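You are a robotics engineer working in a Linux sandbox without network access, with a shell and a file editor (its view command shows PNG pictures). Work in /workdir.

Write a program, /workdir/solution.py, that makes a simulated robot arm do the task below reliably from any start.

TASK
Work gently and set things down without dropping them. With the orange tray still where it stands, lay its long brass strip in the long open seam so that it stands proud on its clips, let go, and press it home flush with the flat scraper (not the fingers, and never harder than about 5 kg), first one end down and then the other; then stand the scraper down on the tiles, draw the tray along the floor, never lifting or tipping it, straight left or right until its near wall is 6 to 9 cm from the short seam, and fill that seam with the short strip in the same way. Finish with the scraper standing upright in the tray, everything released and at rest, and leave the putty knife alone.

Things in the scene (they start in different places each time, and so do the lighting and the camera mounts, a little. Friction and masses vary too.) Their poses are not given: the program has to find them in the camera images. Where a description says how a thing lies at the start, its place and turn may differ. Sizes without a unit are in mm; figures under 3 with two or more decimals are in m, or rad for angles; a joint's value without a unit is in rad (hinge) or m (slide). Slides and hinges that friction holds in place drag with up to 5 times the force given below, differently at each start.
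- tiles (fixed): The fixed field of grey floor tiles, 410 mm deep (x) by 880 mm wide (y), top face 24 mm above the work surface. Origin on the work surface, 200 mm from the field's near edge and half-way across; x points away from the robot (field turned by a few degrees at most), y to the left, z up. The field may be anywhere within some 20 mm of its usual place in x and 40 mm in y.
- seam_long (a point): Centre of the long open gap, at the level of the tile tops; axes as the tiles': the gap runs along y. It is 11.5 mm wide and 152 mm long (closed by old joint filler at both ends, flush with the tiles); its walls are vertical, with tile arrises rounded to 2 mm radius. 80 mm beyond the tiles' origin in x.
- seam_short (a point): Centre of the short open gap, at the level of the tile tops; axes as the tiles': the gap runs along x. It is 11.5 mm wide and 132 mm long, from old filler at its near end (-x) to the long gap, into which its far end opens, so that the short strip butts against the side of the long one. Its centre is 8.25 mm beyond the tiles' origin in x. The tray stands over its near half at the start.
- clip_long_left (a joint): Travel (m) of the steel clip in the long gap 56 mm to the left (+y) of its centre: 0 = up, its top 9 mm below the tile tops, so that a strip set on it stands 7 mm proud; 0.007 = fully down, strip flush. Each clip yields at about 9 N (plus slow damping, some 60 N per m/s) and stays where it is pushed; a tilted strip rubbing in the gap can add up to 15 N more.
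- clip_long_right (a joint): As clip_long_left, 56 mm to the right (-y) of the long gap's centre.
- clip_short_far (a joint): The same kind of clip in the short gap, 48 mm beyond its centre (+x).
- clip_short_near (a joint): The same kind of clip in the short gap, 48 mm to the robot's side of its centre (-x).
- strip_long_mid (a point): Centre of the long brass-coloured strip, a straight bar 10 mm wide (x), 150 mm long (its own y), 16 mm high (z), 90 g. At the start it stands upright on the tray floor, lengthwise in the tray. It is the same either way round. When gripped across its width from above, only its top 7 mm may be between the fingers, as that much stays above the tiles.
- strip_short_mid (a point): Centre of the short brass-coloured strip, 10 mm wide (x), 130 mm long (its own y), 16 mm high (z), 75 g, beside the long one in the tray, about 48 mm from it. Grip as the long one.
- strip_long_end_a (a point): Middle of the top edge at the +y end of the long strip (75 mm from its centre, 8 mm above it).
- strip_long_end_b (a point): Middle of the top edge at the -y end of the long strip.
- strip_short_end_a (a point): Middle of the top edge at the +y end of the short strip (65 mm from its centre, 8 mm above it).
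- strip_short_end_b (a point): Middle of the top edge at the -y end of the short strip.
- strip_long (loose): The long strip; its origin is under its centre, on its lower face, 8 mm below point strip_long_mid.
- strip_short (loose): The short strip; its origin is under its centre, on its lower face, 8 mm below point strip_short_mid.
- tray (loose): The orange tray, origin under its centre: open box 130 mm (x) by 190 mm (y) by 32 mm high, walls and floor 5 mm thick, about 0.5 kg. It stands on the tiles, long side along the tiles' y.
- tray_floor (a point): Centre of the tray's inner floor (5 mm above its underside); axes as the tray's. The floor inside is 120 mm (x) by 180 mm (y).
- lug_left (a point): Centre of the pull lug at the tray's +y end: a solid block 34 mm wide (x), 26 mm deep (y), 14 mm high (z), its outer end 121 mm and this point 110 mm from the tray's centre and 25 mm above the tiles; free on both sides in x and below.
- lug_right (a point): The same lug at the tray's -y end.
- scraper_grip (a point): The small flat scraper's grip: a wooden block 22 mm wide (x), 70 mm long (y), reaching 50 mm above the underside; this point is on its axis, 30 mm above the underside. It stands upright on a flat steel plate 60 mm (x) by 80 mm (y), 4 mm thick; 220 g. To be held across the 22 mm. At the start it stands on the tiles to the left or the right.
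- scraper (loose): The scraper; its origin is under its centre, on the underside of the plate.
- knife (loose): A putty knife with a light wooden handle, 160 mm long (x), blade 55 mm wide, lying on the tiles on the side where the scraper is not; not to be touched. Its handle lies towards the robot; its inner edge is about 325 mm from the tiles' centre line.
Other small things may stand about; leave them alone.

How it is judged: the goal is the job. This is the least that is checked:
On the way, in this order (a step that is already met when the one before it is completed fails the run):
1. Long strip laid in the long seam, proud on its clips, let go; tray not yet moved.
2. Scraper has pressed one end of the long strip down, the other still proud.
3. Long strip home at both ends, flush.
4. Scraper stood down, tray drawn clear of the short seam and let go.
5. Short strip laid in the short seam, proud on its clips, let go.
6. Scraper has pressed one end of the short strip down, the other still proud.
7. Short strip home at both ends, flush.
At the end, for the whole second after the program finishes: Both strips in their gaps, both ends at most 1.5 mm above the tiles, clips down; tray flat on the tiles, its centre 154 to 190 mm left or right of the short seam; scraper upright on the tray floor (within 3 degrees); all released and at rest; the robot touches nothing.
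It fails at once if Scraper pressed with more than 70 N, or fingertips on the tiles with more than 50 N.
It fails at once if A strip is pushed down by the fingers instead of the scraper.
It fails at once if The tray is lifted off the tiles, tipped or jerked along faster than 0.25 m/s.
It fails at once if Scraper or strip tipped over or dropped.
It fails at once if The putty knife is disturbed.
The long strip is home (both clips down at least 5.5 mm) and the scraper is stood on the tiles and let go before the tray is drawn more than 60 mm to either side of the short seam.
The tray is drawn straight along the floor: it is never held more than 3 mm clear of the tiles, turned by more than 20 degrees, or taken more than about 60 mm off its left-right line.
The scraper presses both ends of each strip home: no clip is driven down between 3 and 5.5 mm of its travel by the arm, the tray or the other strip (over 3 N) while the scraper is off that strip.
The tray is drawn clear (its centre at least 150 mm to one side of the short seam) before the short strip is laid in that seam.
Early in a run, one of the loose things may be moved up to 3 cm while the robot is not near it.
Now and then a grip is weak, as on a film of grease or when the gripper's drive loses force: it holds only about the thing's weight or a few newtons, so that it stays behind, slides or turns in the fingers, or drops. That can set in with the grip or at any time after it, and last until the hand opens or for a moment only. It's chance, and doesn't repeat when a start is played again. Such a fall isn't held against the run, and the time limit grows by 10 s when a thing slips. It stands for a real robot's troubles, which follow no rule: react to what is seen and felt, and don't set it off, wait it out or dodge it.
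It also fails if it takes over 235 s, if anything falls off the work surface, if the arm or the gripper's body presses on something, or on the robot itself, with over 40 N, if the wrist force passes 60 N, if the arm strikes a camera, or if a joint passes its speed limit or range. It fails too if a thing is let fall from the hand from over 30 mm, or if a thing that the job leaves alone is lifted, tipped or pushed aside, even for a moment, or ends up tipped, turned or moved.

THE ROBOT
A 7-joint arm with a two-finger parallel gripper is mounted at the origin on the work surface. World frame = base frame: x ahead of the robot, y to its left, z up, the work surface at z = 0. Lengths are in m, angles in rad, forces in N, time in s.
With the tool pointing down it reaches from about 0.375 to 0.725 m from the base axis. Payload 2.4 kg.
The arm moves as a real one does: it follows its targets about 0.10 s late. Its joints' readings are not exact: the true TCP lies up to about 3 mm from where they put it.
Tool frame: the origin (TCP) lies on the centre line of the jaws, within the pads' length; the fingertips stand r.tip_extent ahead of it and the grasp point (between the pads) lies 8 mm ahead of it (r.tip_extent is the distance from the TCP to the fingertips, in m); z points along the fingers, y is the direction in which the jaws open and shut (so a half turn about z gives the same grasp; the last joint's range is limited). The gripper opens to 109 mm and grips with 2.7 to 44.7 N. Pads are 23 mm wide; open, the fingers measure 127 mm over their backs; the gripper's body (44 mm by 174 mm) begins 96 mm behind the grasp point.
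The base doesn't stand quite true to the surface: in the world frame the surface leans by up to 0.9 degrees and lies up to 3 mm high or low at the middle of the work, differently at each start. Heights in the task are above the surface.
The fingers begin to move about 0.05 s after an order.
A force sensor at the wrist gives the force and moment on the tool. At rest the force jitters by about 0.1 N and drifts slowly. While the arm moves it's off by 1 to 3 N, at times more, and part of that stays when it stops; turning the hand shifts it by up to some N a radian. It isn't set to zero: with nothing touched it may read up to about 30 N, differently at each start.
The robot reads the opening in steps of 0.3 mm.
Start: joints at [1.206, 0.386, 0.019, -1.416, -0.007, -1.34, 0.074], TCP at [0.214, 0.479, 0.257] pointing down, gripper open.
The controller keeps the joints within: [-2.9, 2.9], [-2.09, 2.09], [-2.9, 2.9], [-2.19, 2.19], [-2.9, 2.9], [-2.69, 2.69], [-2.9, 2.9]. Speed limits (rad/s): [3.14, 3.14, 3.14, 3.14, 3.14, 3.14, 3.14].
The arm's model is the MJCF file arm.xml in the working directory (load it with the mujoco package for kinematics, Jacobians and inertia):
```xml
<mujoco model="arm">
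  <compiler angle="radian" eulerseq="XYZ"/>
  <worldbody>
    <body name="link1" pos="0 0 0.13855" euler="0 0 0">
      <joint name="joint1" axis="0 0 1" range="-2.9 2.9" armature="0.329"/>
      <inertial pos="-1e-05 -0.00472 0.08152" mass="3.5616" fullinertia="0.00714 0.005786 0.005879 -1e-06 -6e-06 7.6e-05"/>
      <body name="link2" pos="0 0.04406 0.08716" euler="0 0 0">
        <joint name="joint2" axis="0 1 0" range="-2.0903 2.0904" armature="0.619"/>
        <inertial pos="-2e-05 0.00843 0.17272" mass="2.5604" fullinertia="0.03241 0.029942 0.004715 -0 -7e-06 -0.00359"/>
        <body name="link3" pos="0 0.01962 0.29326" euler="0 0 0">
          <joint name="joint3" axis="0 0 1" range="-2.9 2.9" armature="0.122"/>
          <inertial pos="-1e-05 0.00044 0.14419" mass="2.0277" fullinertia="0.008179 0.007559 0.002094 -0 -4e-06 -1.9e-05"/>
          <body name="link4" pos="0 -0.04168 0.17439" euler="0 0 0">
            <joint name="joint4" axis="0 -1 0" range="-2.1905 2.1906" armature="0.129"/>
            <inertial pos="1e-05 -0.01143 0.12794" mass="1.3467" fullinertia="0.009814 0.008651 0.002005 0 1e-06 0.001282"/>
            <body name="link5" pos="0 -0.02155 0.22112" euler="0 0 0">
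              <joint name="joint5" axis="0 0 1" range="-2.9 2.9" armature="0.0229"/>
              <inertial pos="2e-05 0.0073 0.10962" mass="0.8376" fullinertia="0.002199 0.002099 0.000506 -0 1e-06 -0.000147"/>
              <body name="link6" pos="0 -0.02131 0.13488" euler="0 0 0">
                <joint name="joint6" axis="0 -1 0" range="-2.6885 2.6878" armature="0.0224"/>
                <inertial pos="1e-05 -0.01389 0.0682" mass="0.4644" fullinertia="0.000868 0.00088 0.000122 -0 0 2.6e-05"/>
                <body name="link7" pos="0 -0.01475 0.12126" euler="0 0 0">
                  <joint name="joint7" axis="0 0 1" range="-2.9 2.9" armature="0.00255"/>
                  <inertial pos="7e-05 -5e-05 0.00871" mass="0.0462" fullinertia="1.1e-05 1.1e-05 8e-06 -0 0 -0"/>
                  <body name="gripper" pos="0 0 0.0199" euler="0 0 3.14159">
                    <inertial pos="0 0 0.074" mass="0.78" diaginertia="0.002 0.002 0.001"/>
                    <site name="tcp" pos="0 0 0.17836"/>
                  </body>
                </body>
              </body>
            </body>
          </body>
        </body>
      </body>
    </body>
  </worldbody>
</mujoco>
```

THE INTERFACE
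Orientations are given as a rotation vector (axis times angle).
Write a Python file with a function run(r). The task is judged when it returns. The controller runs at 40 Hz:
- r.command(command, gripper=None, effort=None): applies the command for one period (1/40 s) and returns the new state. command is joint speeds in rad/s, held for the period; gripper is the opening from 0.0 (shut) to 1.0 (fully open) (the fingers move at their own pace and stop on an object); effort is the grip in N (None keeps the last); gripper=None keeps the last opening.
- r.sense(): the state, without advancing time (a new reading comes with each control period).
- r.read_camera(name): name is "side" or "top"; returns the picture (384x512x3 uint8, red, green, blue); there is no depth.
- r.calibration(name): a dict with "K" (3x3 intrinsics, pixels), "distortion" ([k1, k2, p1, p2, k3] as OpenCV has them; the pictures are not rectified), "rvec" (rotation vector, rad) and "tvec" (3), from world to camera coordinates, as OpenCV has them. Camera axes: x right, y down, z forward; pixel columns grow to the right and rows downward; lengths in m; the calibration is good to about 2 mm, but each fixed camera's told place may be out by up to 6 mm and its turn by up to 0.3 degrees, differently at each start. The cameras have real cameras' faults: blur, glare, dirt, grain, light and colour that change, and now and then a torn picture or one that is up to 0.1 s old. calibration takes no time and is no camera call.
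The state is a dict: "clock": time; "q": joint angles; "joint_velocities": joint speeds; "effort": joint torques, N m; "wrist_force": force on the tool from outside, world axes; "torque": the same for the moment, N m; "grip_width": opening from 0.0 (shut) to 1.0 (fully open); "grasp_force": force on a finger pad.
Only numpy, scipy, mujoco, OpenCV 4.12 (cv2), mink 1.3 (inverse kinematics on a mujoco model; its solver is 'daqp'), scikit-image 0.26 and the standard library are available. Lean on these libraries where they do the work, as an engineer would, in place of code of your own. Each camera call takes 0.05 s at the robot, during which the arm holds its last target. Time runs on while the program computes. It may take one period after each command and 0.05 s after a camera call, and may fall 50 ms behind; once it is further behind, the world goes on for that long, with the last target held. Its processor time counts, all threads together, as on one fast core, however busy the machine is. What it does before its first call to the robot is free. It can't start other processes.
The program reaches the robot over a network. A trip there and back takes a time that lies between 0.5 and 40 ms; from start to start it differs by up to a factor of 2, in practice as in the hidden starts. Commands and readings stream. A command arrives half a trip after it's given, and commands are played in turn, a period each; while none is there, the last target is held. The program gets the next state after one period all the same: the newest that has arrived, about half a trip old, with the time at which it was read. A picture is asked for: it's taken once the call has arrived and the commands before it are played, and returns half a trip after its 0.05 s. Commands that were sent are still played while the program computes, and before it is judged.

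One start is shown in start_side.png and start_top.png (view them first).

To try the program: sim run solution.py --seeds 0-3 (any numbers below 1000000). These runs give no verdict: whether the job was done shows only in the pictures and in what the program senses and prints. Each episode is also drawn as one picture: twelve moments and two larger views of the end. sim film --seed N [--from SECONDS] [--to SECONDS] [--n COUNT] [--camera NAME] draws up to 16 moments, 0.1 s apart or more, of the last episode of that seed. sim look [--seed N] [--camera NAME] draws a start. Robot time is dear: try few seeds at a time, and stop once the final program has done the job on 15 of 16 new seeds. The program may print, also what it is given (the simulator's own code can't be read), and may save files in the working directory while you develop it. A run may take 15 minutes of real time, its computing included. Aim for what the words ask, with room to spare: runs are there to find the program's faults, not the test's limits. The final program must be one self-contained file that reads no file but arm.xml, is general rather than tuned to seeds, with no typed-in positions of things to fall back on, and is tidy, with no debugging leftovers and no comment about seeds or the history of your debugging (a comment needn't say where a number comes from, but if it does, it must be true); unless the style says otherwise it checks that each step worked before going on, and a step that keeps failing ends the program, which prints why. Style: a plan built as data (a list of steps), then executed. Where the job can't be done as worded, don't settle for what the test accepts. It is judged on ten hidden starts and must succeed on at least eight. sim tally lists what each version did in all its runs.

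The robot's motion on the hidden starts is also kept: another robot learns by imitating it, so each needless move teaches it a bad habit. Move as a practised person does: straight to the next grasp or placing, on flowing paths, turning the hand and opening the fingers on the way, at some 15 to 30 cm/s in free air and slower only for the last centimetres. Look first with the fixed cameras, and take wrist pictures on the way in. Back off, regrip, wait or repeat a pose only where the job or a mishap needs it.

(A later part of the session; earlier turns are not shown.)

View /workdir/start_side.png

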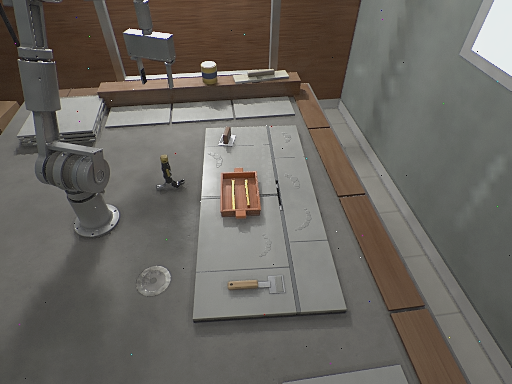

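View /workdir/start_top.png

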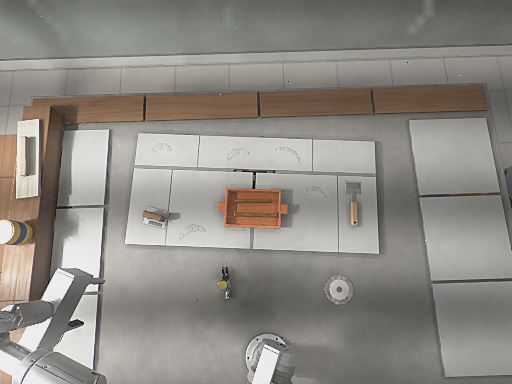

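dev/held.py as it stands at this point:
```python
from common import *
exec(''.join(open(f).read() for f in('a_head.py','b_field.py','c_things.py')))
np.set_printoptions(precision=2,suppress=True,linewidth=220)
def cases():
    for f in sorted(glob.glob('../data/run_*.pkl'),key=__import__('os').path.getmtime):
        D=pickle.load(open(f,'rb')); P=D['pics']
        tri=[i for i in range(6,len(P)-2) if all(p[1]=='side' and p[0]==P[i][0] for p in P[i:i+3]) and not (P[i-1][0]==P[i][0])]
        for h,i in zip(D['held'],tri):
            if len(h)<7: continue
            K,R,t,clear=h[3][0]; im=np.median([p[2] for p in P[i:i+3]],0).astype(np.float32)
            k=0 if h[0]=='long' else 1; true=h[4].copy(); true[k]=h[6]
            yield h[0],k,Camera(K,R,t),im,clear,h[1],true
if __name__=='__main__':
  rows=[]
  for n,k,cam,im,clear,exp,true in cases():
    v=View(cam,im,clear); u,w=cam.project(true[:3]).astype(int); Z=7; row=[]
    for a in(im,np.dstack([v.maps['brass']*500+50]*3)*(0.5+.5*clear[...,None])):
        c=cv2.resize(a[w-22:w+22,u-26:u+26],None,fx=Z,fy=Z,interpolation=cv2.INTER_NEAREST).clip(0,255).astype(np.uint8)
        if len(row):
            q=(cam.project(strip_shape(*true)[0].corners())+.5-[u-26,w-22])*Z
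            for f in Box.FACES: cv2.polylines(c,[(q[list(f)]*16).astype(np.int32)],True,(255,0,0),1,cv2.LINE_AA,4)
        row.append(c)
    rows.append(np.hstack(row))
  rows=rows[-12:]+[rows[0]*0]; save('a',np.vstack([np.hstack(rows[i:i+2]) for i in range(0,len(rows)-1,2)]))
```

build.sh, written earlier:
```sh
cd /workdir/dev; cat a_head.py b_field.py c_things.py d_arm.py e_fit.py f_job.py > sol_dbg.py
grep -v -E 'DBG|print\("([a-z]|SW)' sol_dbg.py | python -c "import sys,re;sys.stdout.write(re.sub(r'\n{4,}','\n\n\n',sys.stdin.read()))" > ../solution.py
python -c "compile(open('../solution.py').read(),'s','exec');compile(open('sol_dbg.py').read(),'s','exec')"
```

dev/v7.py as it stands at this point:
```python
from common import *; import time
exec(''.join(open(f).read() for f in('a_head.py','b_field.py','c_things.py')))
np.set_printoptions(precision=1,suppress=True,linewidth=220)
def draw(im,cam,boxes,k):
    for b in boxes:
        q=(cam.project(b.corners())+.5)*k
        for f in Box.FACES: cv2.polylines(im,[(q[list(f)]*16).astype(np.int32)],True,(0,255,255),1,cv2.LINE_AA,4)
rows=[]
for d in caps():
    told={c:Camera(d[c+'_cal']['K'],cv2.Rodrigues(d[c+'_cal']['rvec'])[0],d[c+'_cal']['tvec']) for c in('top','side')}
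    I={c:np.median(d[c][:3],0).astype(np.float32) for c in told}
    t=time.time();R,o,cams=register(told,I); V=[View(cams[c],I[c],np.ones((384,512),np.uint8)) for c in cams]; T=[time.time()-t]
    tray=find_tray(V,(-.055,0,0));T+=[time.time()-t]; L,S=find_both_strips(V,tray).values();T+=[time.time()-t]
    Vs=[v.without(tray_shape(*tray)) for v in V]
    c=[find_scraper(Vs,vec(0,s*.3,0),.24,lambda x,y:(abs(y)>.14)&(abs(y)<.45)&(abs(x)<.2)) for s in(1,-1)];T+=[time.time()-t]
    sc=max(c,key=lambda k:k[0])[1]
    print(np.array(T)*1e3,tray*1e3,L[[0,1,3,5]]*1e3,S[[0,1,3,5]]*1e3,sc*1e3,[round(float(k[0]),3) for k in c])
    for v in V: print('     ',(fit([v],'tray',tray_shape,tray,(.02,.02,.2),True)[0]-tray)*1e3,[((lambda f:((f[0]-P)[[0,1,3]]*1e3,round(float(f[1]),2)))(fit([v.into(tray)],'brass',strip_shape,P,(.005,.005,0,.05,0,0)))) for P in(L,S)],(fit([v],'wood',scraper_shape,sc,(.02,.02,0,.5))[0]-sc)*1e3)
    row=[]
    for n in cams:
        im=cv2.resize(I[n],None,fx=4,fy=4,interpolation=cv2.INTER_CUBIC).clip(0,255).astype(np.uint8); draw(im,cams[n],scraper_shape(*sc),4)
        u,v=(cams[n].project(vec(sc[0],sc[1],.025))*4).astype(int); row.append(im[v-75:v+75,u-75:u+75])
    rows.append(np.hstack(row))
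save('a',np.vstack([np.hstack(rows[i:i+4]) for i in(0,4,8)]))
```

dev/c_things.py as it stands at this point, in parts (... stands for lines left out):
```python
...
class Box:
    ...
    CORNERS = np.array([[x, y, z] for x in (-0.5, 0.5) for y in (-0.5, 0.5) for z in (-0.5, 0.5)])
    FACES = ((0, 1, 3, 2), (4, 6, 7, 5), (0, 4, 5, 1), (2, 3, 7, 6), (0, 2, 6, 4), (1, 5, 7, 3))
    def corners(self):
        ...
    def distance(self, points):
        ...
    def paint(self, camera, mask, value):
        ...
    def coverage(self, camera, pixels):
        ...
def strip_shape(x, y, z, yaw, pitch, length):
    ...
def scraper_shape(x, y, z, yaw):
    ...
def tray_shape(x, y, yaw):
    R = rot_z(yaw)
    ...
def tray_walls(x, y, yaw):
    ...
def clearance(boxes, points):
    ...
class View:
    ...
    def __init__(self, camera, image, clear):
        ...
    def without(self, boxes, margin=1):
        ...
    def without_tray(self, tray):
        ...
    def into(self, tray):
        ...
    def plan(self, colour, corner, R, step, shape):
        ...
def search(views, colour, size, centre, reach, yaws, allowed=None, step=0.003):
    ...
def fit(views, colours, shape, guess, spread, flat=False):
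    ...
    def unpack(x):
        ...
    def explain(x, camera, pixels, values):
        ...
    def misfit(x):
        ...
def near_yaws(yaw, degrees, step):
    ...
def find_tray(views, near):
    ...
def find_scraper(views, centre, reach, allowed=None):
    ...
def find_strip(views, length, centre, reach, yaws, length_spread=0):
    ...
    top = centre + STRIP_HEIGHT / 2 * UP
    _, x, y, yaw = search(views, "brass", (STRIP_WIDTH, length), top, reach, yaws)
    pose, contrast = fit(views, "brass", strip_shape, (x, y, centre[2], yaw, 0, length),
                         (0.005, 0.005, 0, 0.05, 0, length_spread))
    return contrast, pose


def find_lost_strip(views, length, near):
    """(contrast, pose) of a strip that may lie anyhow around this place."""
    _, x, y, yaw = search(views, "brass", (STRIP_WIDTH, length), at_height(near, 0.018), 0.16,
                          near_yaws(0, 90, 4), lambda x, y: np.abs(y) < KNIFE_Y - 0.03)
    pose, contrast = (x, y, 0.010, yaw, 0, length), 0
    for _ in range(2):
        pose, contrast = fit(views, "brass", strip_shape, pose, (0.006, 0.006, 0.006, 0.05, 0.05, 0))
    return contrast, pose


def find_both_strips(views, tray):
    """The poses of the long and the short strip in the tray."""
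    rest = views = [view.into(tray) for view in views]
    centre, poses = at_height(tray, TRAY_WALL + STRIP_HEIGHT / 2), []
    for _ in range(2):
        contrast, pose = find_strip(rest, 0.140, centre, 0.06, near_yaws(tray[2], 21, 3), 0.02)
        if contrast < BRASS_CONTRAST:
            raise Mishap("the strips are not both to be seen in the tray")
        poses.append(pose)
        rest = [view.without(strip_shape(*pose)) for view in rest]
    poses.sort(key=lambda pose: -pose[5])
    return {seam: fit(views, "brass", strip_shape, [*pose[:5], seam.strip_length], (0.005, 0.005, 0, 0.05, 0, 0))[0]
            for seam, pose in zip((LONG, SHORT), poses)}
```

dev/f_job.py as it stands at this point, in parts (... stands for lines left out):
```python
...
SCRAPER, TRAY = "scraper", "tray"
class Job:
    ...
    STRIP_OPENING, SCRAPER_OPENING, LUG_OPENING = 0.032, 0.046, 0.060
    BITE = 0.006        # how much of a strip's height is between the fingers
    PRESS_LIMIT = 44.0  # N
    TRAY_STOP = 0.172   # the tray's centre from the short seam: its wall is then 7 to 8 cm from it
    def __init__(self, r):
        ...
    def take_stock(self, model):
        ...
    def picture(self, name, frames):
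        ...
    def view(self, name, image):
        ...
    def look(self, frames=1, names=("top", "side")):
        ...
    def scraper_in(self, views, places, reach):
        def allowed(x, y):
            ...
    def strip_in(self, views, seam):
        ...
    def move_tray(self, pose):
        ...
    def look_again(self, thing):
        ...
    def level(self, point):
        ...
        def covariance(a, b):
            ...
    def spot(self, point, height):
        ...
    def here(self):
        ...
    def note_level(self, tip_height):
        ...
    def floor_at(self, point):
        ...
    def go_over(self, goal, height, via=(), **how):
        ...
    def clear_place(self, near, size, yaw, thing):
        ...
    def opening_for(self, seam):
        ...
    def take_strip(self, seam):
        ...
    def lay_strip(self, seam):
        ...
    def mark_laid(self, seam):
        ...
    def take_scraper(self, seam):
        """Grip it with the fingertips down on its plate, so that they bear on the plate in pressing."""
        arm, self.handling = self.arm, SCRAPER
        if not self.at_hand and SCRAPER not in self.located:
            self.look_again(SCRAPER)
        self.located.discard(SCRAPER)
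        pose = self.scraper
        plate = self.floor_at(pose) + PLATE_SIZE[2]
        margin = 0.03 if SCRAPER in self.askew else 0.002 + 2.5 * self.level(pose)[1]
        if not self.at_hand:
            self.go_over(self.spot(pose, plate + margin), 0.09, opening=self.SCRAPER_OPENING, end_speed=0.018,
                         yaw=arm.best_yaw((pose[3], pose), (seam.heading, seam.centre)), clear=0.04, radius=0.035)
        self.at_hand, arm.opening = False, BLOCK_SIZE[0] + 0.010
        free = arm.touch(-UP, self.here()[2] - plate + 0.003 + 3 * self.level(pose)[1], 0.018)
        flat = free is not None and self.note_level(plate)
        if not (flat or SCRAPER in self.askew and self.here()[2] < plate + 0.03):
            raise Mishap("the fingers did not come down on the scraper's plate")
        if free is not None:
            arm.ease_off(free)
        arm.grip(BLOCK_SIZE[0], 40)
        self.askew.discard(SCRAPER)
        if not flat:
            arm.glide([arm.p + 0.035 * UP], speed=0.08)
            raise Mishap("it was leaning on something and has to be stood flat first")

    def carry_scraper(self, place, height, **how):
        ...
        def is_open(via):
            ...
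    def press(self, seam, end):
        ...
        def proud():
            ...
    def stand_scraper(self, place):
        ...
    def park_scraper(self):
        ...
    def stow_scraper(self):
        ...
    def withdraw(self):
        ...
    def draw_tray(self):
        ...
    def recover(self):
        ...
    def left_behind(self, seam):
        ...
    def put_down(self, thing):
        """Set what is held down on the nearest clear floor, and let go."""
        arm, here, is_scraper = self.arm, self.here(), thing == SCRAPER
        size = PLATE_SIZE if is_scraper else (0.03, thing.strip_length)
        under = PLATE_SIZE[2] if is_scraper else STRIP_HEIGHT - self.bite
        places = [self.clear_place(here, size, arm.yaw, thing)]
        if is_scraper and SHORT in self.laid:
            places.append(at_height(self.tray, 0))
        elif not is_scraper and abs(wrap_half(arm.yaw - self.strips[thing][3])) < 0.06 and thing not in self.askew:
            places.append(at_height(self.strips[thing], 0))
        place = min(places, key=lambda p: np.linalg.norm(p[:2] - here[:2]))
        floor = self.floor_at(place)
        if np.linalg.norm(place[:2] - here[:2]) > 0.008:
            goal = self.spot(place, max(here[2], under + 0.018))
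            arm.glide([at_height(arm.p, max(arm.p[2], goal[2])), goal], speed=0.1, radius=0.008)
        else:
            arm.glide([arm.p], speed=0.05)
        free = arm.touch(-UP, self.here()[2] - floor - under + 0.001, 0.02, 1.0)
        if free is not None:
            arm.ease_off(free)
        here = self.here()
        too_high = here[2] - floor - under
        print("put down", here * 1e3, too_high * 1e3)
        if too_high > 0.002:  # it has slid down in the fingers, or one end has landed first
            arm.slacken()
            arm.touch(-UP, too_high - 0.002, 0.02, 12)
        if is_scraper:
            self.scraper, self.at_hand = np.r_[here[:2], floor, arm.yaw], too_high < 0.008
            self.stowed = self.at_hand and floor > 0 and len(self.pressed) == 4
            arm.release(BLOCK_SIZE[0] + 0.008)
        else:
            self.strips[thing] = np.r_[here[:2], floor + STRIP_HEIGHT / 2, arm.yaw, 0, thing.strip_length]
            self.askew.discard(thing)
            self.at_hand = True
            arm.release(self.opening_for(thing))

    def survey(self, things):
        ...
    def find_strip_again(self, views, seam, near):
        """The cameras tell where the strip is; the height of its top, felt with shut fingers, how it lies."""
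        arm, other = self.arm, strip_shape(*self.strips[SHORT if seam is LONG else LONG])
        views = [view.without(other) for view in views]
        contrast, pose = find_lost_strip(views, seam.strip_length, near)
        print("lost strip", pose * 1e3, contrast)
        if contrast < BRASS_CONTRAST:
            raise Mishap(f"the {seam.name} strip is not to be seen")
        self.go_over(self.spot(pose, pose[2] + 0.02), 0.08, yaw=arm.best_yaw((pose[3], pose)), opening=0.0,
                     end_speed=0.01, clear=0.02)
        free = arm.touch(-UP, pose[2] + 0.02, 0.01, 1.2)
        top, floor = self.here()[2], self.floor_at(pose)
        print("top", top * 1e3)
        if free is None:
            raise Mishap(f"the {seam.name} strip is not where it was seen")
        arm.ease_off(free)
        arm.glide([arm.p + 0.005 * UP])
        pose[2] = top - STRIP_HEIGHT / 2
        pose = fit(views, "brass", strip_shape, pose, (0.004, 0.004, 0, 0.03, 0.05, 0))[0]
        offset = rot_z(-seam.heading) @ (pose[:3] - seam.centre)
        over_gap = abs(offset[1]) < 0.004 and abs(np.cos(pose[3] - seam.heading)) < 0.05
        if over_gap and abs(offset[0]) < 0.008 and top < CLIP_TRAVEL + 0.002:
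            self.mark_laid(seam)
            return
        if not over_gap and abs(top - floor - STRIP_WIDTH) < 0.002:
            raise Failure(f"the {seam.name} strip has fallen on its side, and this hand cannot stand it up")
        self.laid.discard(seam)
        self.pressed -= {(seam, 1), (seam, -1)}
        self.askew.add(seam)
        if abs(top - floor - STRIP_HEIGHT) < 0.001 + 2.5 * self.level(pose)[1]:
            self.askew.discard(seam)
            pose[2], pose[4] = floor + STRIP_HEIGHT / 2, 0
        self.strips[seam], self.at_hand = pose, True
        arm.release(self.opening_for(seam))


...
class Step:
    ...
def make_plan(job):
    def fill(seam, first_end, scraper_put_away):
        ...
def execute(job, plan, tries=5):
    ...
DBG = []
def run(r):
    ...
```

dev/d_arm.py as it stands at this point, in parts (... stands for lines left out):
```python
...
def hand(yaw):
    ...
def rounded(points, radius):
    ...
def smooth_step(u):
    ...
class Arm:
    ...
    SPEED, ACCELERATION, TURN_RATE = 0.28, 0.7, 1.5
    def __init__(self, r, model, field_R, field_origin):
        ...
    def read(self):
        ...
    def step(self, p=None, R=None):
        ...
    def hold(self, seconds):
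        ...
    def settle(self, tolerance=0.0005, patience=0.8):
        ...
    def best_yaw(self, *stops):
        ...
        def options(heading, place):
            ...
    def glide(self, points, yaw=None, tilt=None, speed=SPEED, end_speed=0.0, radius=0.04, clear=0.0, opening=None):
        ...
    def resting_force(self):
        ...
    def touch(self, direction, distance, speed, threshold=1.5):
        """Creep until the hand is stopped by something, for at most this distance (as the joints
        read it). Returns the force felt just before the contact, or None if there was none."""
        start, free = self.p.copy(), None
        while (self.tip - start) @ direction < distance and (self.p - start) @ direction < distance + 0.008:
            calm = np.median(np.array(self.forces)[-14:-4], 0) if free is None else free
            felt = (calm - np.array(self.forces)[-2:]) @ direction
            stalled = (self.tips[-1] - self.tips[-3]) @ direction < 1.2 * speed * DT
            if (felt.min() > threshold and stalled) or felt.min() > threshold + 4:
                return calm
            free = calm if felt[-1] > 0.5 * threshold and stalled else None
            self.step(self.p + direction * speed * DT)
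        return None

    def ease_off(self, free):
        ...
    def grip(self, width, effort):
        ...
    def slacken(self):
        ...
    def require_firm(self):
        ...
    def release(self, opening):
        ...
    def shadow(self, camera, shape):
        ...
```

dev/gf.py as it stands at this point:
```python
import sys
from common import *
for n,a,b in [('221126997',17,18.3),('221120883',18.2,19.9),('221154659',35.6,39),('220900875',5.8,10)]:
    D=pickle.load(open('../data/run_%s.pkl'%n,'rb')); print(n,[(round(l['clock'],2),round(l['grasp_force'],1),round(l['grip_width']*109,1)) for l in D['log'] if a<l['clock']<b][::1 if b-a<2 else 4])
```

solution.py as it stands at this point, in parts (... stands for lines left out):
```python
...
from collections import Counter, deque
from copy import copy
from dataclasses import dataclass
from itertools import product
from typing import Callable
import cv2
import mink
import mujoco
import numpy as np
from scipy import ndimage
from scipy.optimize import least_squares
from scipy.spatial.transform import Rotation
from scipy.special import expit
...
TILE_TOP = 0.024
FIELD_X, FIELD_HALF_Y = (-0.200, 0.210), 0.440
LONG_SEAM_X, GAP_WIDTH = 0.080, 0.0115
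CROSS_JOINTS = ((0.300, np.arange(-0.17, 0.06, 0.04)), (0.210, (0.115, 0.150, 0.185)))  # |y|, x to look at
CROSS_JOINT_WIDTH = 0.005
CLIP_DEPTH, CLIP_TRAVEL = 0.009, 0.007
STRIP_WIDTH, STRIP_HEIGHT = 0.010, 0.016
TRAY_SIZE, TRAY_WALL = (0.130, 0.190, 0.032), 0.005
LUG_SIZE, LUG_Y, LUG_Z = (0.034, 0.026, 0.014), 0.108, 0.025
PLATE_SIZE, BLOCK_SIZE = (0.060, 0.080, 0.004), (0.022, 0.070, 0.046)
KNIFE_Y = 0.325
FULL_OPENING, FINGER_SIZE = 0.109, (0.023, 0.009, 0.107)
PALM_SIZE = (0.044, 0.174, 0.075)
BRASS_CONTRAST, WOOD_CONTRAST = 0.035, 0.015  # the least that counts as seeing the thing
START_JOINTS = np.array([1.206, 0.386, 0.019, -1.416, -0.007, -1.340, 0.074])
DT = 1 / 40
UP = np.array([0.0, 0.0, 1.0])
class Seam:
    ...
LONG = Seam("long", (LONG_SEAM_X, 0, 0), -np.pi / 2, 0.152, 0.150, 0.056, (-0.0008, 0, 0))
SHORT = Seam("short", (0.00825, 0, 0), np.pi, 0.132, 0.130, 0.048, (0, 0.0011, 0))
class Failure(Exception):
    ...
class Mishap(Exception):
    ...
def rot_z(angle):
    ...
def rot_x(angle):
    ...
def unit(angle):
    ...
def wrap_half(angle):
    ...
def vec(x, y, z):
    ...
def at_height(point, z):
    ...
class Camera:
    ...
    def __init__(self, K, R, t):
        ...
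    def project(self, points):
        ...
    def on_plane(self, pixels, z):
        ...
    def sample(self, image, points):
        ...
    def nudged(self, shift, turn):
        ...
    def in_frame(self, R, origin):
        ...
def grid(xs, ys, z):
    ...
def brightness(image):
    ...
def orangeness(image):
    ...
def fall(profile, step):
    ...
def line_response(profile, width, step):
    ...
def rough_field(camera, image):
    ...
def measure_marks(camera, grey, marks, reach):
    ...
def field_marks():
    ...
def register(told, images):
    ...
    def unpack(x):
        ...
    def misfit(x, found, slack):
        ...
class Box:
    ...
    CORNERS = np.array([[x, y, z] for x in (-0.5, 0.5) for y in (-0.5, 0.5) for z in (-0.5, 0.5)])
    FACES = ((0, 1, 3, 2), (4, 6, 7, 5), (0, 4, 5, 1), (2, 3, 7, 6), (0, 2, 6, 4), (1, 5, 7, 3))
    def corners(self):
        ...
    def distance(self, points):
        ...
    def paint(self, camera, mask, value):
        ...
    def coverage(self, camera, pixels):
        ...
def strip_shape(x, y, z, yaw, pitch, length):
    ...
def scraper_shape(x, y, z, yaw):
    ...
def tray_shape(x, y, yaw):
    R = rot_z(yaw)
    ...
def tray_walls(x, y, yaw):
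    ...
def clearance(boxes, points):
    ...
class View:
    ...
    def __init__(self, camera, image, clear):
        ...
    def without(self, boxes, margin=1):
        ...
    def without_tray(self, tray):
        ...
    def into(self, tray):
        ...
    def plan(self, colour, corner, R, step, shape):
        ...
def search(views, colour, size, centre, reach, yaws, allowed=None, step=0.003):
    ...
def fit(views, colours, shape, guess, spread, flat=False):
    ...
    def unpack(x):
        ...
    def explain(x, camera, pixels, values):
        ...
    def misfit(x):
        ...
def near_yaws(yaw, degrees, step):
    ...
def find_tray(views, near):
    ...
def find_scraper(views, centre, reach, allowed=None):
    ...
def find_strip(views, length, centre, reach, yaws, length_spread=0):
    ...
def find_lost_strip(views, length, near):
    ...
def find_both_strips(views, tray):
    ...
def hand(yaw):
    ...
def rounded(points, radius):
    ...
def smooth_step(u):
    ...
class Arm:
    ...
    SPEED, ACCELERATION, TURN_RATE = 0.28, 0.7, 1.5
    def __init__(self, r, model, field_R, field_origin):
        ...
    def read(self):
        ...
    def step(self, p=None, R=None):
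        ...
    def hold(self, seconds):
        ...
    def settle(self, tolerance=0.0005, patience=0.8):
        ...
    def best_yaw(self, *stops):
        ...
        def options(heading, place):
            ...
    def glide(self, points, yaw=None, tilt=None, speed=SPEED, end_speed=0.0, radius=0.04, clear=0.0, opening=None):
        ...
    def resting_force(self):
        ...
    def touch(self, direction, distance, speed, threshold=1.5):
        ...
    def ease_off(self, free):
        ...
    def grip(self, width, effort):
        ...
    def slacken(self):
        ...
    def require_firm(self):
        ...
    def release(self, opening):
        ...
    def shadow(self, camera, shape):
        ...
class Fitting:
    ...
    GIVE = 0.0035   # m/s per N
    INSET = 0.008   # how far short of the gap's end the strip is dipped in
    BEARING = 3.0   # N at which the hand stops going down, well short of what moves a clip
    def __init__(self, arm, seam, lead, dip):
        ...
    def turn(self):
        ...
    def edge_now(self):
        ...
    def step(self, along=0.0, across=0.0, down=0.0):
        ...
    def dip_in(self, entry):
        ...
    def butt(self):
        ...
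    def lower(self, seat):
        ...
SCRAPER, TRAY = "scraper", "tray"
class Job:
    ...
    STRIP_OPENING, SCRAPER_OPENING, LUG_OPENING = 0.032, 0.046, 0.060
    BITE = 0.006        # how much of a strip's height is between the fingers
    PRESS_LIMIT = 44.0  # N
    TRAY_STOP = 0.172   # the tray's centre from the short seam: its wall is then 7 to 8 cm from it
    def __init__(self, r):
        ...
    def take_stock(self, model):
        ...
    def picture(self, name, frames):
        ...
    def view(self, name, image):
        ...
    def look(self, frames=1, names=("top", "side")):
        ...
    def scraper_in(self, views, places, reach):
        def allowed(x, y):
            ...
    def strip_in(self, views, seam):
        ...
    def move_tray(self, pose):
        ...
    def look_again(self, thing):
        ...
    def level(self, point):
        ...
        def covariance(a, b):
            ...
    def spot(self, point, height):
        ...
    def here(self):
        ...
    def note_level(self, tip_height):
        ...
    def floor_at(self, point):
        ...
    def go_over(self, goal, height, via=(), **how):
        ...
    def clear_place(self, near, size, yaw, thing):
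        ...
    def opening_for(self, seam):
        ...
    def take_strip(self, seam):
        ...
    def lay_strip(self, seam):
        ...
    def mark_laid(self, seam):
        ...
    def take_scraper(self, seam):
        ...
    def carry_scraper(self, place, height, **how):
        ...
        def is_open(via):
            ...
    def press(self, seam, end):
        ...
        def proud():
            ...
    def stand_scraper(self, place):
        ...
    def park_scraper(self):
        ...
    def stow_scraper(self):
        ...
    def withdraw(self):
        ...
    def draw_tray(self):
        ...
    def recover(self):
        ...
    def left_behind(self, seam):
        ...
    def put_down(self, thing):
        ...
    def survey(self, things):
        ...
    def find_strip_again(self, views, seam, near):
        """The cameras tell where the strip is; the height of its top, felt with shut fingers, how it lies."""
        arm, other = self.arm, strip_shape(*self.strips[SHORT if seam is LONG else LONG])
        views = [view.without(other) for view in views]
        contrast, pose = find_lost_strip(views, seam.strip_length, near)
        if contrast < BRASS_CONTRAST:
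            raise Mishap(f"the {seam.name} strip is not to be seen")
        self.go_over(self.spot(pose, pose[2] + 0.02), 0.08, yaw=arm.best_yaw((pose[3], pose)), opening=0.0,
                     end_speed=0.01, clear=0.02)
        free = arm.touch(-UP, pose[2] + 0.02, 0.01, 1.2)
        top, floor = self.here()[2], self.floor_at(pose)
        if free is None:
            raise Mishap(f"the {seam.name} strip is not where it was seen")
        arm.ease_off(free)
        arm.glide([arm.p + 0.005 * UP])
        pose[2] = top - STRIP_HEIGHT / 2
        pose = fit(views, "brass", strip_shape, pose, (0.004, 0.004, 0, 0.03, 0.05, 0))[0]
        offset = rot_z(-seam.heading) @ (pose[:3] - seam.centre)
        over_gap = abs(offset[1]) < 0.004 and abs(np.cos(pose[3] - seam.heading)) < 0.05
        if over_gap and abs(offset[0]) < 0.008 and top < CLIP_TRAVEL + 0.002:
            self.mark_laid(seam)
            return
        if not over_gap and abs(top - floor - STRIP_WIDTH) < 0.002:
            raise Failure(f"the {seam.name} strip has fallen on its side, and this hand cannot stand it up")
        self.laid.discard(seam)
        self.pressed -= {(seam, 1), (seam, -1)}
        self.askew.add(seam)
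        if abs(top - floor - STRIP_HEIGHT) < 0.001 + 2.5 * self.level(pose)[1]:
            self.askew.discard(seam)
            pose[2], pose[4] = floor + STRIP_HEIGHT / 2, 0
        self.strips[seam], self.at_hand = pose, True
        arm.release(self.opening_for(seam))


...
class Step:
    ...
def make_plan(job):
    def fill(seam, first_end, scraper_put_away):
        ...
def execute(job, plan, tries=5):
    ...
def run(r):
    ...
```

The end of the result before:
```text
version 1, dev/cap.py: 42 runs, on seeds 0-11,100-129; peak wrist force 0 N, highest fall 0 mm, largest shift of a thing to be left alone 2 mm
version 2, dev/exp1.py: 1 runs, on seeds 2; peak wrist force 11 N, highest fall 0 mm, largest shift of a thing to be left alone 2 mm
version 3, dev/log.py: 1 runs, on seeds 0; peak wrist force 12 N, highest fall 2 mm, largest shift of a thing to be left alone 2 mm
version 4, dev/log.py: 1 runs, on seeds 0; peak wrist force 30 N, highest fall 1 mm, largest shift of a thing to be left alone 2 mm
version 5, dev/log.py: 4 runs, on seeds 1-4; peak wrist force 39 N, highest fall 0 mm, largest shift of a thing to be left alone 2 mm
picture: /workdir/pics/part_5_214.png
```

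```bash
cd /workdir; sim film --seed 214 --from 38.2 --to 38.3 --n 1 --camera top; sim film --seed 214 --from 47.8 --to 47.9 --n 1 --camera top; python - <<'E'
import cv2,numpy as np
for n in(5,6,7): print(cv2.imread('pics/part_%d_214.png'%n).shape)
a=[cv2.imread('pics/part_%d_214.png'%n) for n in(6,7)]
h=a[0].shape[0]; f=h/384
cv2.imwrite('pics/a.png',np.hstack([cv2.resize(i[int(130*f):int(260*f),int(180*f):int(330*f)],(750,650),interpolation=cv2.INTER_CUBIC) for i in a]))
E
```

View /workdir/pics/a.png

```text
picture: /workdir/pics/part_6_214.png
picture: /workdir/pics/part_7_214.png
(600, 1200, 3)
(450, 1200, 3)
(450, 1200, 3)
```

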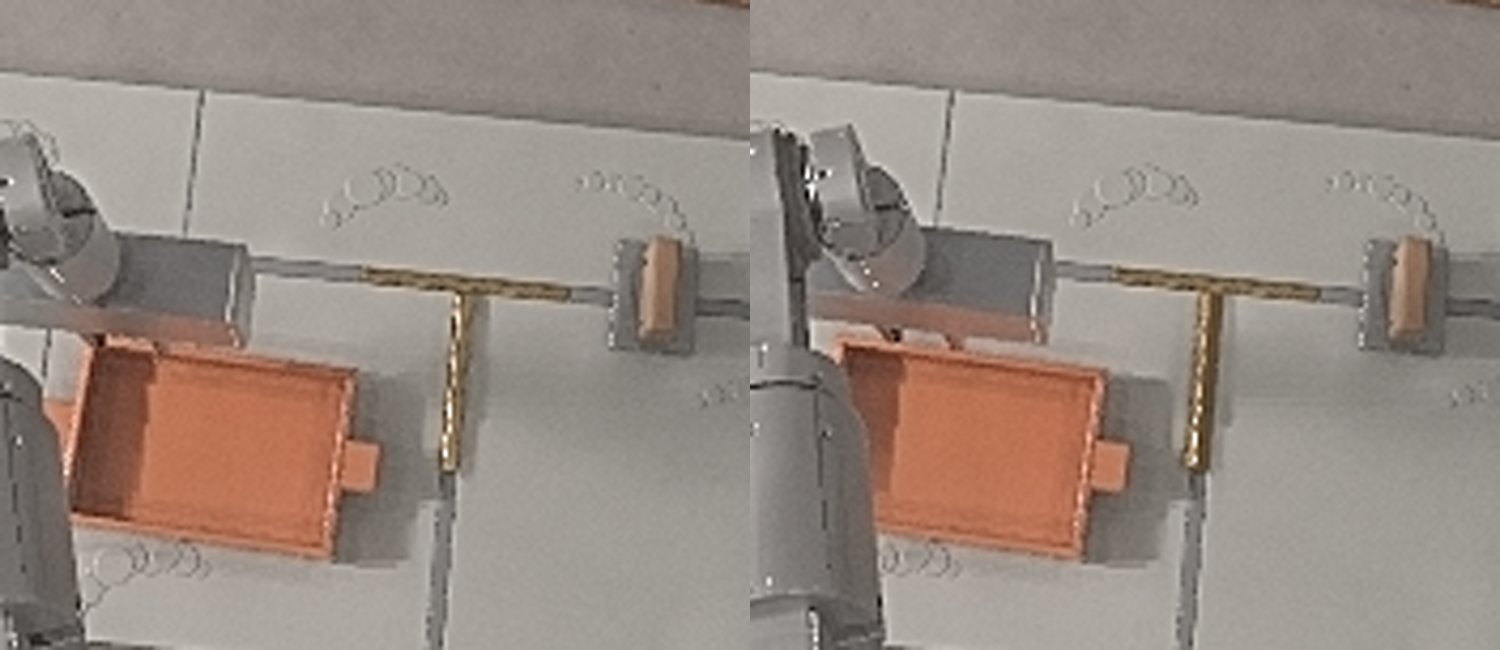

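```bash
cd /workdir; fs=""; for t in 33.0 34.0 34.8 35.6 36.3 38.5 40.5 41.5 42.5 43.5 44.2 44.9 45.3 45.7 47.8; do fs="$fs $(sim film --seed 214 --from $t --to $t --n 1 --camera side | sed 's/picture: //')"; done; python - $fs <<'E'
import cv2,numpy as np,sys
t=[]
for f,s in zip(sys.argv[1:],"33.0 34.0 34.8 35.6 36.3 38.5 40.5 41.5 42.5 43.5 44.2 44.9 45.3 45.7 47.8".split()):
    i=cv2.resize(cv2.imread(f)[212:262,255:325],None,fx=5.6,fy=5.6,interpolation=cv2.INTER_CUBIC); cv2.putText(i,s,(5,20),0,.7,(0,0,255),2); t.append(i)
cv2.imwrite('pics/a.png',np.vstack([np.hstack(t[i:i+5]) for i in(0,5,10)]))
E
```

View /workdir/pics/a.png

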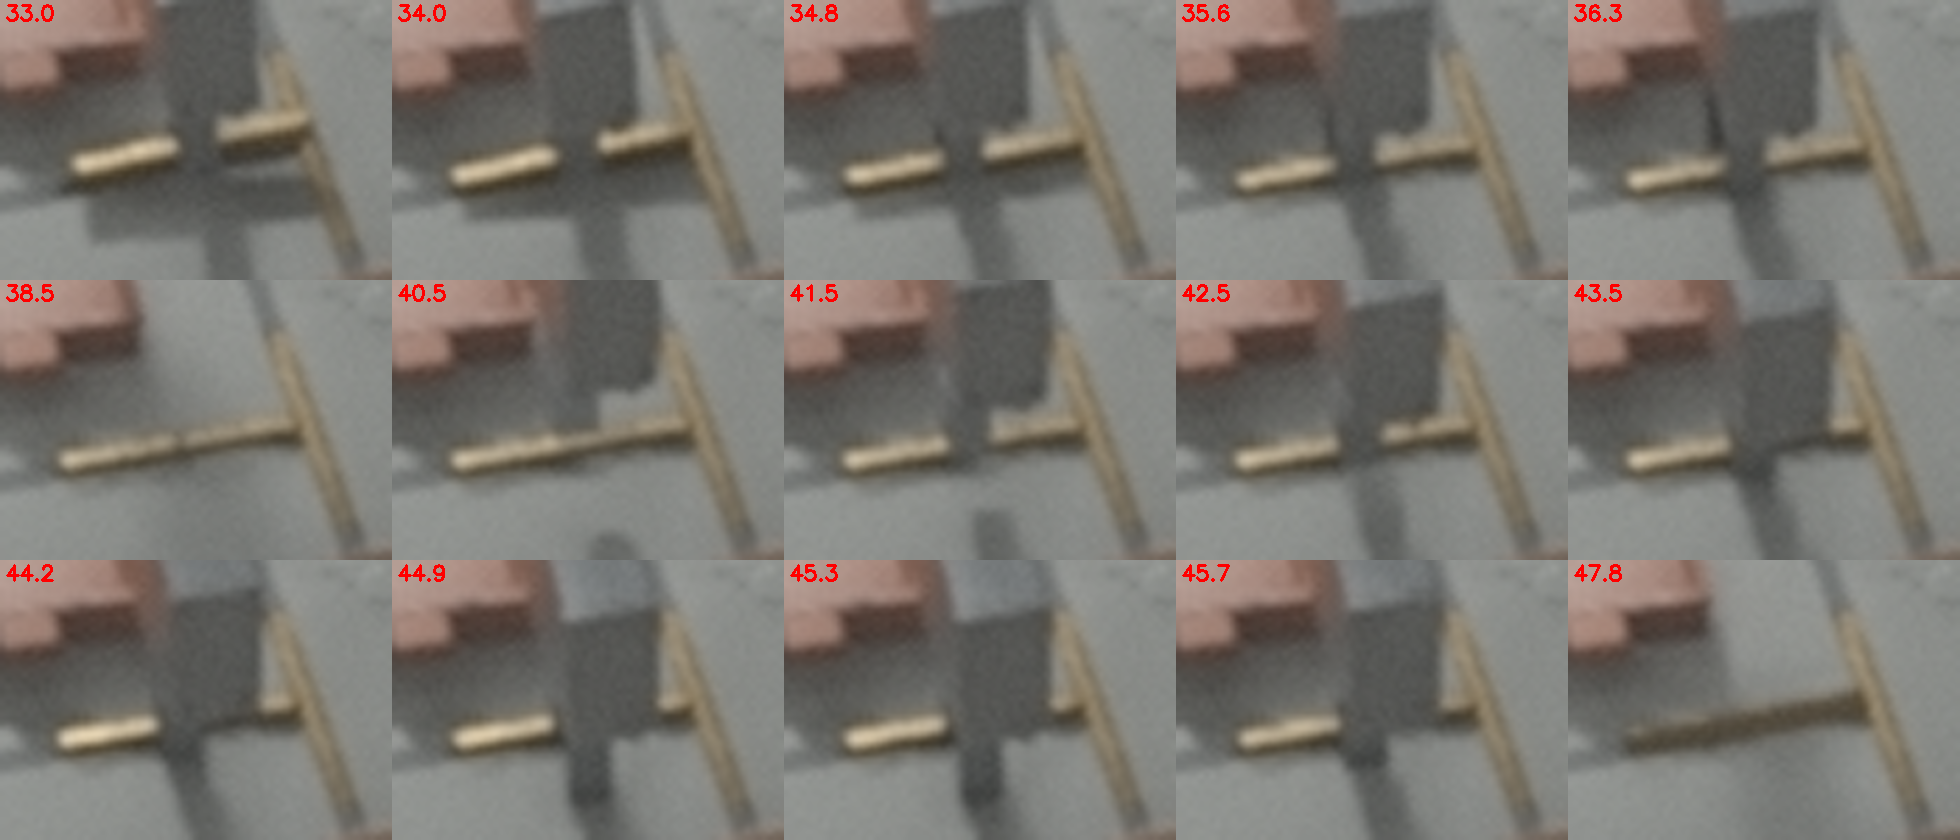

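```bash
cd /workdir/dev; python - <<'E'
def sub(s,a,b):
    assert s.count(a)==1,(s.count(a),a)
    return s.replace(a,b)
s=open('c_things.py').read()
a=s.index('def find_lost_strip'); b=s.index('def find_both_strips')
s=s[:a]+'''def find_lost_strip(views, length, near):
    """(contrast, pose) of a strip that may lie anyhow around this place."""
    size = (STRIP_WIDTH, length)
    _, x, y, yaw = search(views, "brass", size, at_height(near, 0.015), 0.16, near_yaws(0, 90, 4),
                          lambda x, y: np.abs(y) < KNIFE_Y - 0.03)
    # The cameras agree on its place only at the height of its top.
    (_, x, y, yaw), top = max((search(views, "brass", size, vec(x, y, z), 0.06, near_yaws(yaw, 6, 2)), z)
                              for z in np.arange(0.003, 0.04, 0.004))
    pose, contrast = fit(views, "brass", strip_shape, (x, y, top - STRIP_HEIGHT / 2, yaw, 0, length),
                         (0.004, 0.004, 0.003, 0.04, 0.03, 0))
    return contrast, pose


'''+s[b:]
open('c_things.py','w').write(s)
s=open('f_job.py').read()
s=sub(s,'''        if not over_gap and abs(top - floor - STRIP_WIDTH) < 0.002:''','''        if top < floor + 0.005:
            raise Mishap(f"the {seam.name} strip is not where it was seen")
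        if not over_gap and abs(top - floor - STRIP_WIDTH) < 0.002:''')
s=sub(s,'''        if free is None:
            raise Mishap(f"the {seam.name} strip is not where it was seen")
        arm.ease_off(free)
        arm.glide([arm.p + 0.005''','''        if free is not None:
            arm.ease_off(free)
        arm.glide([arm.p + 0.005''')
s=sub(s,"self.spot(pose, pose[2] + 0.02), 0.08","self.spot(pose, pose[2] + 0.018), 0.08")
open('f_job.py','w').write(s)
s=open('d_arm.py').read()
s=sub(s,'''        start, free = self.p.copy(), None
''','''        start, free = self.p.copy(), None
        if (self.tips[-1] - self.tips[-3]) @ direction < 0.5 * speed * DT:  # from rest: earlier forces are no guide
            self.hold(0.1)
            self.forces.extend([self.force] * self.forces.maxlen)
''')
open('d_arm.py','w').write(s)
E
sh build.sh; cat > v13.py <<'E'
from held import *
import time
for n,truth in [('222112440','long seated 80,0,-1'),('221765850','short half 17,0,4'),('222045825','long half 80,5,3.4'),('221751573','short tray z13'),('222304145','short tray z13'),('221858146','long side')]:
    D=pickle.load(open('../data/run_%s.pkl'%n,'rb')); P=D['pics']; told={c:Camera(D['cal'][c]['K'],cv2.Rodrigues(D['cal'][c]['rvec'])[0],D['cal'][c]['tvec']) for c in('top','side')}
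    I={c:np.median([p[2] for p in P[:6] if p[1]==c],0).astype(np.float32) for c in told}; R,o,cams=register(told,I)
    S=[i for i in range(6,len(P)-5) if [p[1] for p in P[i:i+6]]==['top']*3+['side']*3 and P[i][0]==P[i+5][0] and P[i-1][0]!=P[i][0]]
    i=S[0] if n!='222304145' else S[2]
    V=[View(cams[c],np.median([p[2] for p in P[i:i+6] if p[1]==c],0).astype(np.float32),np.ones((384,512),np.uint8)) for c in cams]
    short='short' in truth
    V=[v.without(strip_shape(.08,0,-.001,0,0,.15) if short else [Box(vec(-.06,0,.016),np.eye(3),TRAY_SIZE)]) for v in V]
    t=time.time(); c,p=find_lost_strip(V,.13 if short else .15,vec(-.08,-.17,0) if 'tray' in truth else vec(0.01 if short else .08,0,0)); print(truth,P[i][0],p*1e3,round(c,2),round(time.time()-t,2))
E
OMP_NUM_THREADS=1 python v13.py; cd ..; echo '{"PROBE":false,"INJ":[["butt",1.05,"weak"],["press",0.1,"weak"]]}' > dev/opt.json; sim run dev/log.py --seeds 214 | grep -v -E '^    (tray|again|drawn)'
```

```text
long seated 80,0,-1 13.9583 [ 79.48   0.18  -2.67 -17.78 -16.55 150.  ] 0.12 0.11
short half 17,0,4 38.0583 [   17.25     1.1      2.13 -1575.31    66.72   130.  ] 0.13 0.11
long half 80,5,3.4 11.0833 [ 78.56   5.53   7.47 -25.04 -23.97 150.  ] 0.1 0.11
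short tray z13 33.35 [ -88.51 -167.91   13.88   47.15   -5.65  130.  ] 0.19 0.1
short tray z13 50.475 [ -85.55 -173.97   13.42  -36.88   -7.35  130.  ] 0.23 0.1
long side 12.1 [123.57   4.23   1.97   3.84  10.65 150.  ] 0.25 0.11
seed 214: ran (57.18 s, 0.53 s of it while the program computed)
  peaks (forces smoothed over 0.04 s; joint_speed as a share of its limit): {'wrist_N': 32.49, 'joint_speed': 0.56}
  printed:
      6.0 s  take the long strip: ok
    held [ 0.92 -0.29  0.  ] 0.06914254397384222
    seated [0.03 0.79 0.03] [-0.3   1.6   2.66]
     11.3 s  lay the long strip: on its clips, borne with 2.7 N
     14.8 s  take the scraper for the long strip: ok
    INJECT ['press', -0.024999999999999994, 'weak', 14.95]
     15.1 s  could not press one end of the long strip: the grip went weak
    put down [-52.99 267.93  11.51] 7.506767960824352
     16.9 s  recover from trying to press one end of the long strip: ok
     17.4 s  take the scraper for the long strip: ok
     20.6 s  press one end of the long strip: from 7.1 to 0.8 mm proud, with 28 N
     23.2 s  press the other end of the long strip: from 6.9 to -0.1 mm proud, with 22 N
     24.8 s  stand the scraper on the tiles: ok
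     30.0 s  draw the tray aside: its near wall is 7.8 cm from the short seam
     32.2 s  take the short strip: ok
    held [-0.26  0.86  0.  ] 0.14332503806234917
    INJECT ['butt', -3.8163916471489756e-16, 'weak', 36.5]
    seated [-0.87  1.47 -0.05] [0.21 0.49 3.48]
     38.6 s  could not lay the short strip: the grip went weak in the gap, so the strip must be looked at
    lost strip [    8.32     2.6     -3.88 -1585.94    -4.2    130.  ] 0.1204029200636798
    top 6.989828331248474
     44.0 s  recover from trying to lay the short strip: ok
     46.7 s  take the scraper for the short strip: ok
     49.8 s  press one end of the short strip: from 7.0 to 1.0 mm proud, with 27 N
     52.2 s  press the other end of the short strip: from 6.9 to -0.1 mm proud, with 32 N
     54.5 s  stand the scraper in the tray: ok
     55.7 s  withdraw: ok
    The job is done.
    weak [(15.0, [3, 3, 3, 3, 3, 3, 3, 3, 3]), (36.5, [3, 3, 3, 3, 3, 3, 3, 3, 3])]
    /workdir/data/run_222831445.pkl
seed 214 drawn, picture: /workdir/pics/film_91_214.png
1 run
```

```bash
cd /workdir/dev; sed -i 's/over_gap = abs(offset\[1\]) < 0.004/over_gap = abs(offset[1]) < 0.006/' f_job.py; sh build.sh; cd ..; sim run solution.py --seeds 300-307 > dev/final1.txt; grep -v -E ': ok$|printed|drawn, pic' dev/final1.txt
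```

```text
seed 300: ran (49.7 s, 0.27 s of it while the program computed)
  peaks (forces smoothed over 0.04 s; joint_speed as a share of its limit): {'wrist_N': 31.01, 'joint_speed': 0.44}
     11.8 s  lay the long strip: on its clips, borne with 2.6 N
     18.5 s  press one end of the long strip: from 7.0 to 0.5 mm proud, with 29 N
     21.0 s  press the other end of the long strip: from 6.9 to -0.2 mm proud, with 22 N
     28.1 s  draw the tray aside: its near wall is 7.9 cm from the short seam
     36.7 s  lay the short strip: on its clips, borne with 2.7 N
     42.5 s  press one end of the short strip: from 7.1 to 1.0 mm proud, with 26 N
     44.9 s  press the other end of the short strip: from 6.9 to -0.1 mm proud, with 31 N
    The job is done.
seed 301: ran (49.58 s, 0.28 s of it while the program computed)
  peaks (forces smoothed over 0.04 s; joint_speed as a share of its limit): {'wrist_N': 26.11, 'joint_speed': 0.6}
     11.6 s  lay the long strip: on its clips, borne with 2.3 N
     18.2 s  press one end of the long strip: from 7.1 to 0.7 mm proud, with 25 N
     20.8 s  press the other end of the long strip: from 7.0 to -0.0 mm proud, with 21 N
     27.7 s  draw the tray aside: its near wall is 7.9 cm from the short seam
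     36.5 s  lay the short strip: on its clips, borne with 4.5 N
     42.3 s  press one end of the short strip: from 7.1 to 1.1 mm proud, with 24 N
     44.8 s  press the other end of the short strip: from 6.9 to -0.0 mm proud, with 26 N
    The job is done.
seed 302: ran (49.33 s, 0.26 s of it while the program computed)
  peaks (forces smoothed over 0.04 s; joint_speed as a share of its limit): {'wrist_N': 24.24, 'joint_speed': 0.5}
     11.2 s  lay the long strip: on its clips, borne with 2.6 N
     18.0 s  press one end of the long strip: from 7.0 to 0.6 mm proud, with 25 N
     20.6 s  press the other end of the long strip: from 7.0 to -0.1 mm proud, with 20 N
     27.5 s  draw the tray aside: its near wall is 7.7 cm from the short seam
     36.2 s  lay the short strip: on its clips, borne with 4.0 N
     42.0 s  press one end of the short strip: from 7.1 to 1.1 mm proud, with 22 N
     44.5 s  press the other end of the short strip: from 7.0 to 0.0 mm proud, with 26 N
    The job is done.
seed 303: ran (56.4 s, 0.28 s of it while the program computed)
  peaks (forces smoothed over 0.04 s; joint_speed as a share of its limit): {'wrist_N': 26.99, 'joint_speed': 0.55}
      7.6 s  could not lay the long strip: the grip went weak
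     17.0 s  lay the long strip: on its clips, borne with 2.6 N
     23.4 s  press one end of the long strip: from 6.9 to 0.4 mm proud, with 27 N
     26.1 s  press the other end of the long strip: from 6.9 to -0.2 mm proud, with 22 N
     32.9 s  draw the tray aside: its near wall is 7.7 cm from the short seam
     41.8 s  lay the short strip: on its clips, borne with 4.0 N
     44.6 s  could not press one end of the short strip: the grip went weak
     49.1 s  press one end of the short strip: from 7.0 to 1.1 mm proud, with 25 N
     51.6 s  press the other end of the short strip: from 7.0 to 0.1 mm proud, with 28 N
    The job is done.
seed 304: ran (54.0 s, 0.38 s of it while the program computed)
  peaks (forces smoothed over 0.04 s; joint_speed as a share of its limit): {'wrist_N': 43.65, 'joint_speed': 0.57}
     11.4 s  lay the long strip: on its clips, borne with 2.3 N
     14.4 s  could not take the scraper for the long strip: the hand met something on its way
     22.7 s  press one end of the long strip: from 7.1 to 0.8 mm proud, with 25 N
     25.3 s  press the other end of the long strip: from 6.9 to -0.1 mm proud, with 22 N
     32.2 s  draw the tray aside: its near wall is 7.8 cm from the short seam
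     40.9 s  lay the short strip: on its clips, borne with 4.9 N
     46.7 s  press one end of the short strip: from 7.0 to 1.0 mm proud, with 25 N
     49.2 s  press the other end of the short strip: from 6.9 to -0.1 mm proud, with 29 N
    The job is done.
seed 305: ran (49.58 s, 0.45 s of it while the program computed)
  peaks (forces smoothed over 0.04 s; joint_speed as a share of its limit): {'wrist_N': 23.69, 'joint_speed': 0.62}
     11.5 s  lay the long strip: on its clips, borne with 2.1 N
     18.4 s  press one end of the long strip: from 7.2 to 0.8 mm proud, with 24 N
     20.9 s  press the other end of the long strip: from 7.0 to 0.2 mm proud, with 20 N
     27.8 s  draw the tray aside: its near wall is 7.9 cm from the short seam
     36.5 s  lay the short strip: on its clips, borne with 2.3 N
     42.3 s  press one end of the short strip: from 6.9 to 0.9 mm proud, with 24 N
     44.8 s  press the other end of the short strip: from 6.7 to -0.2 mm proud, with 25 N
    The job is done.
seed 306: ran (49.51 s, 0.38 s of it while the program computed)
  peaks (forces smoothed over 0.04 s; joint_speed as a share of its limit): {'wrist_N': 27.78, 'joint_speed': 0.62}
     11.3 s  lay the long strip: on its clips, borne with 3.3 N
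     18.3 s  press one end of the long strip: from 7.2 to 1.0 mm proud, with 26 N
     20.9 s  press the other end of the long strip: from 7.0 to -0.0 mm proud, with 21 N
     27.7 s  draw the tray aside: its near wall is 7.8 cm from the short seam
     36.4 s  lay the short strip: on its clips, borne with 3.1 N
     42.2 s  press one end of the short strip: from 7.0 to 1.0 mm proud, with 25 N
     44.7 s  press the other end of the short strip: from 6.9 to -0.0 mm proud, with 29 N
    The job is done.
seed 307: ran (50.23 s, 0.3 s of it while the program computed)
  peaks (forces smoothed over 0.04 s; joint_speed as a share of its limit): {'wrist_N': 25.47, 'joint_speed': 0.45}
     11.5 s  lay the long strip: on its clips, borne with 2.1 N
     19.0 s  press one end of the long strip: from 6.9 to 0.7 mm proud, with 28 N
     21.6 s  press the other end of the long strip: from 6.9 to -0.2 mm proud, with 20 N
     28.4 s  draw the tray aside: its near wall is 7.7 cm from the short seam
     37.2 s  lay the short strip: on its clips, borne with 4.6 N
     43.0 s  press one end of the short strip: from 7.0 to 1.1 mm proud, with 24 N
     45.4 s  press the other end of the short strip: from 6.9 to 0.2 mm proud, with 25 N
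    The job is done.
8 run
```

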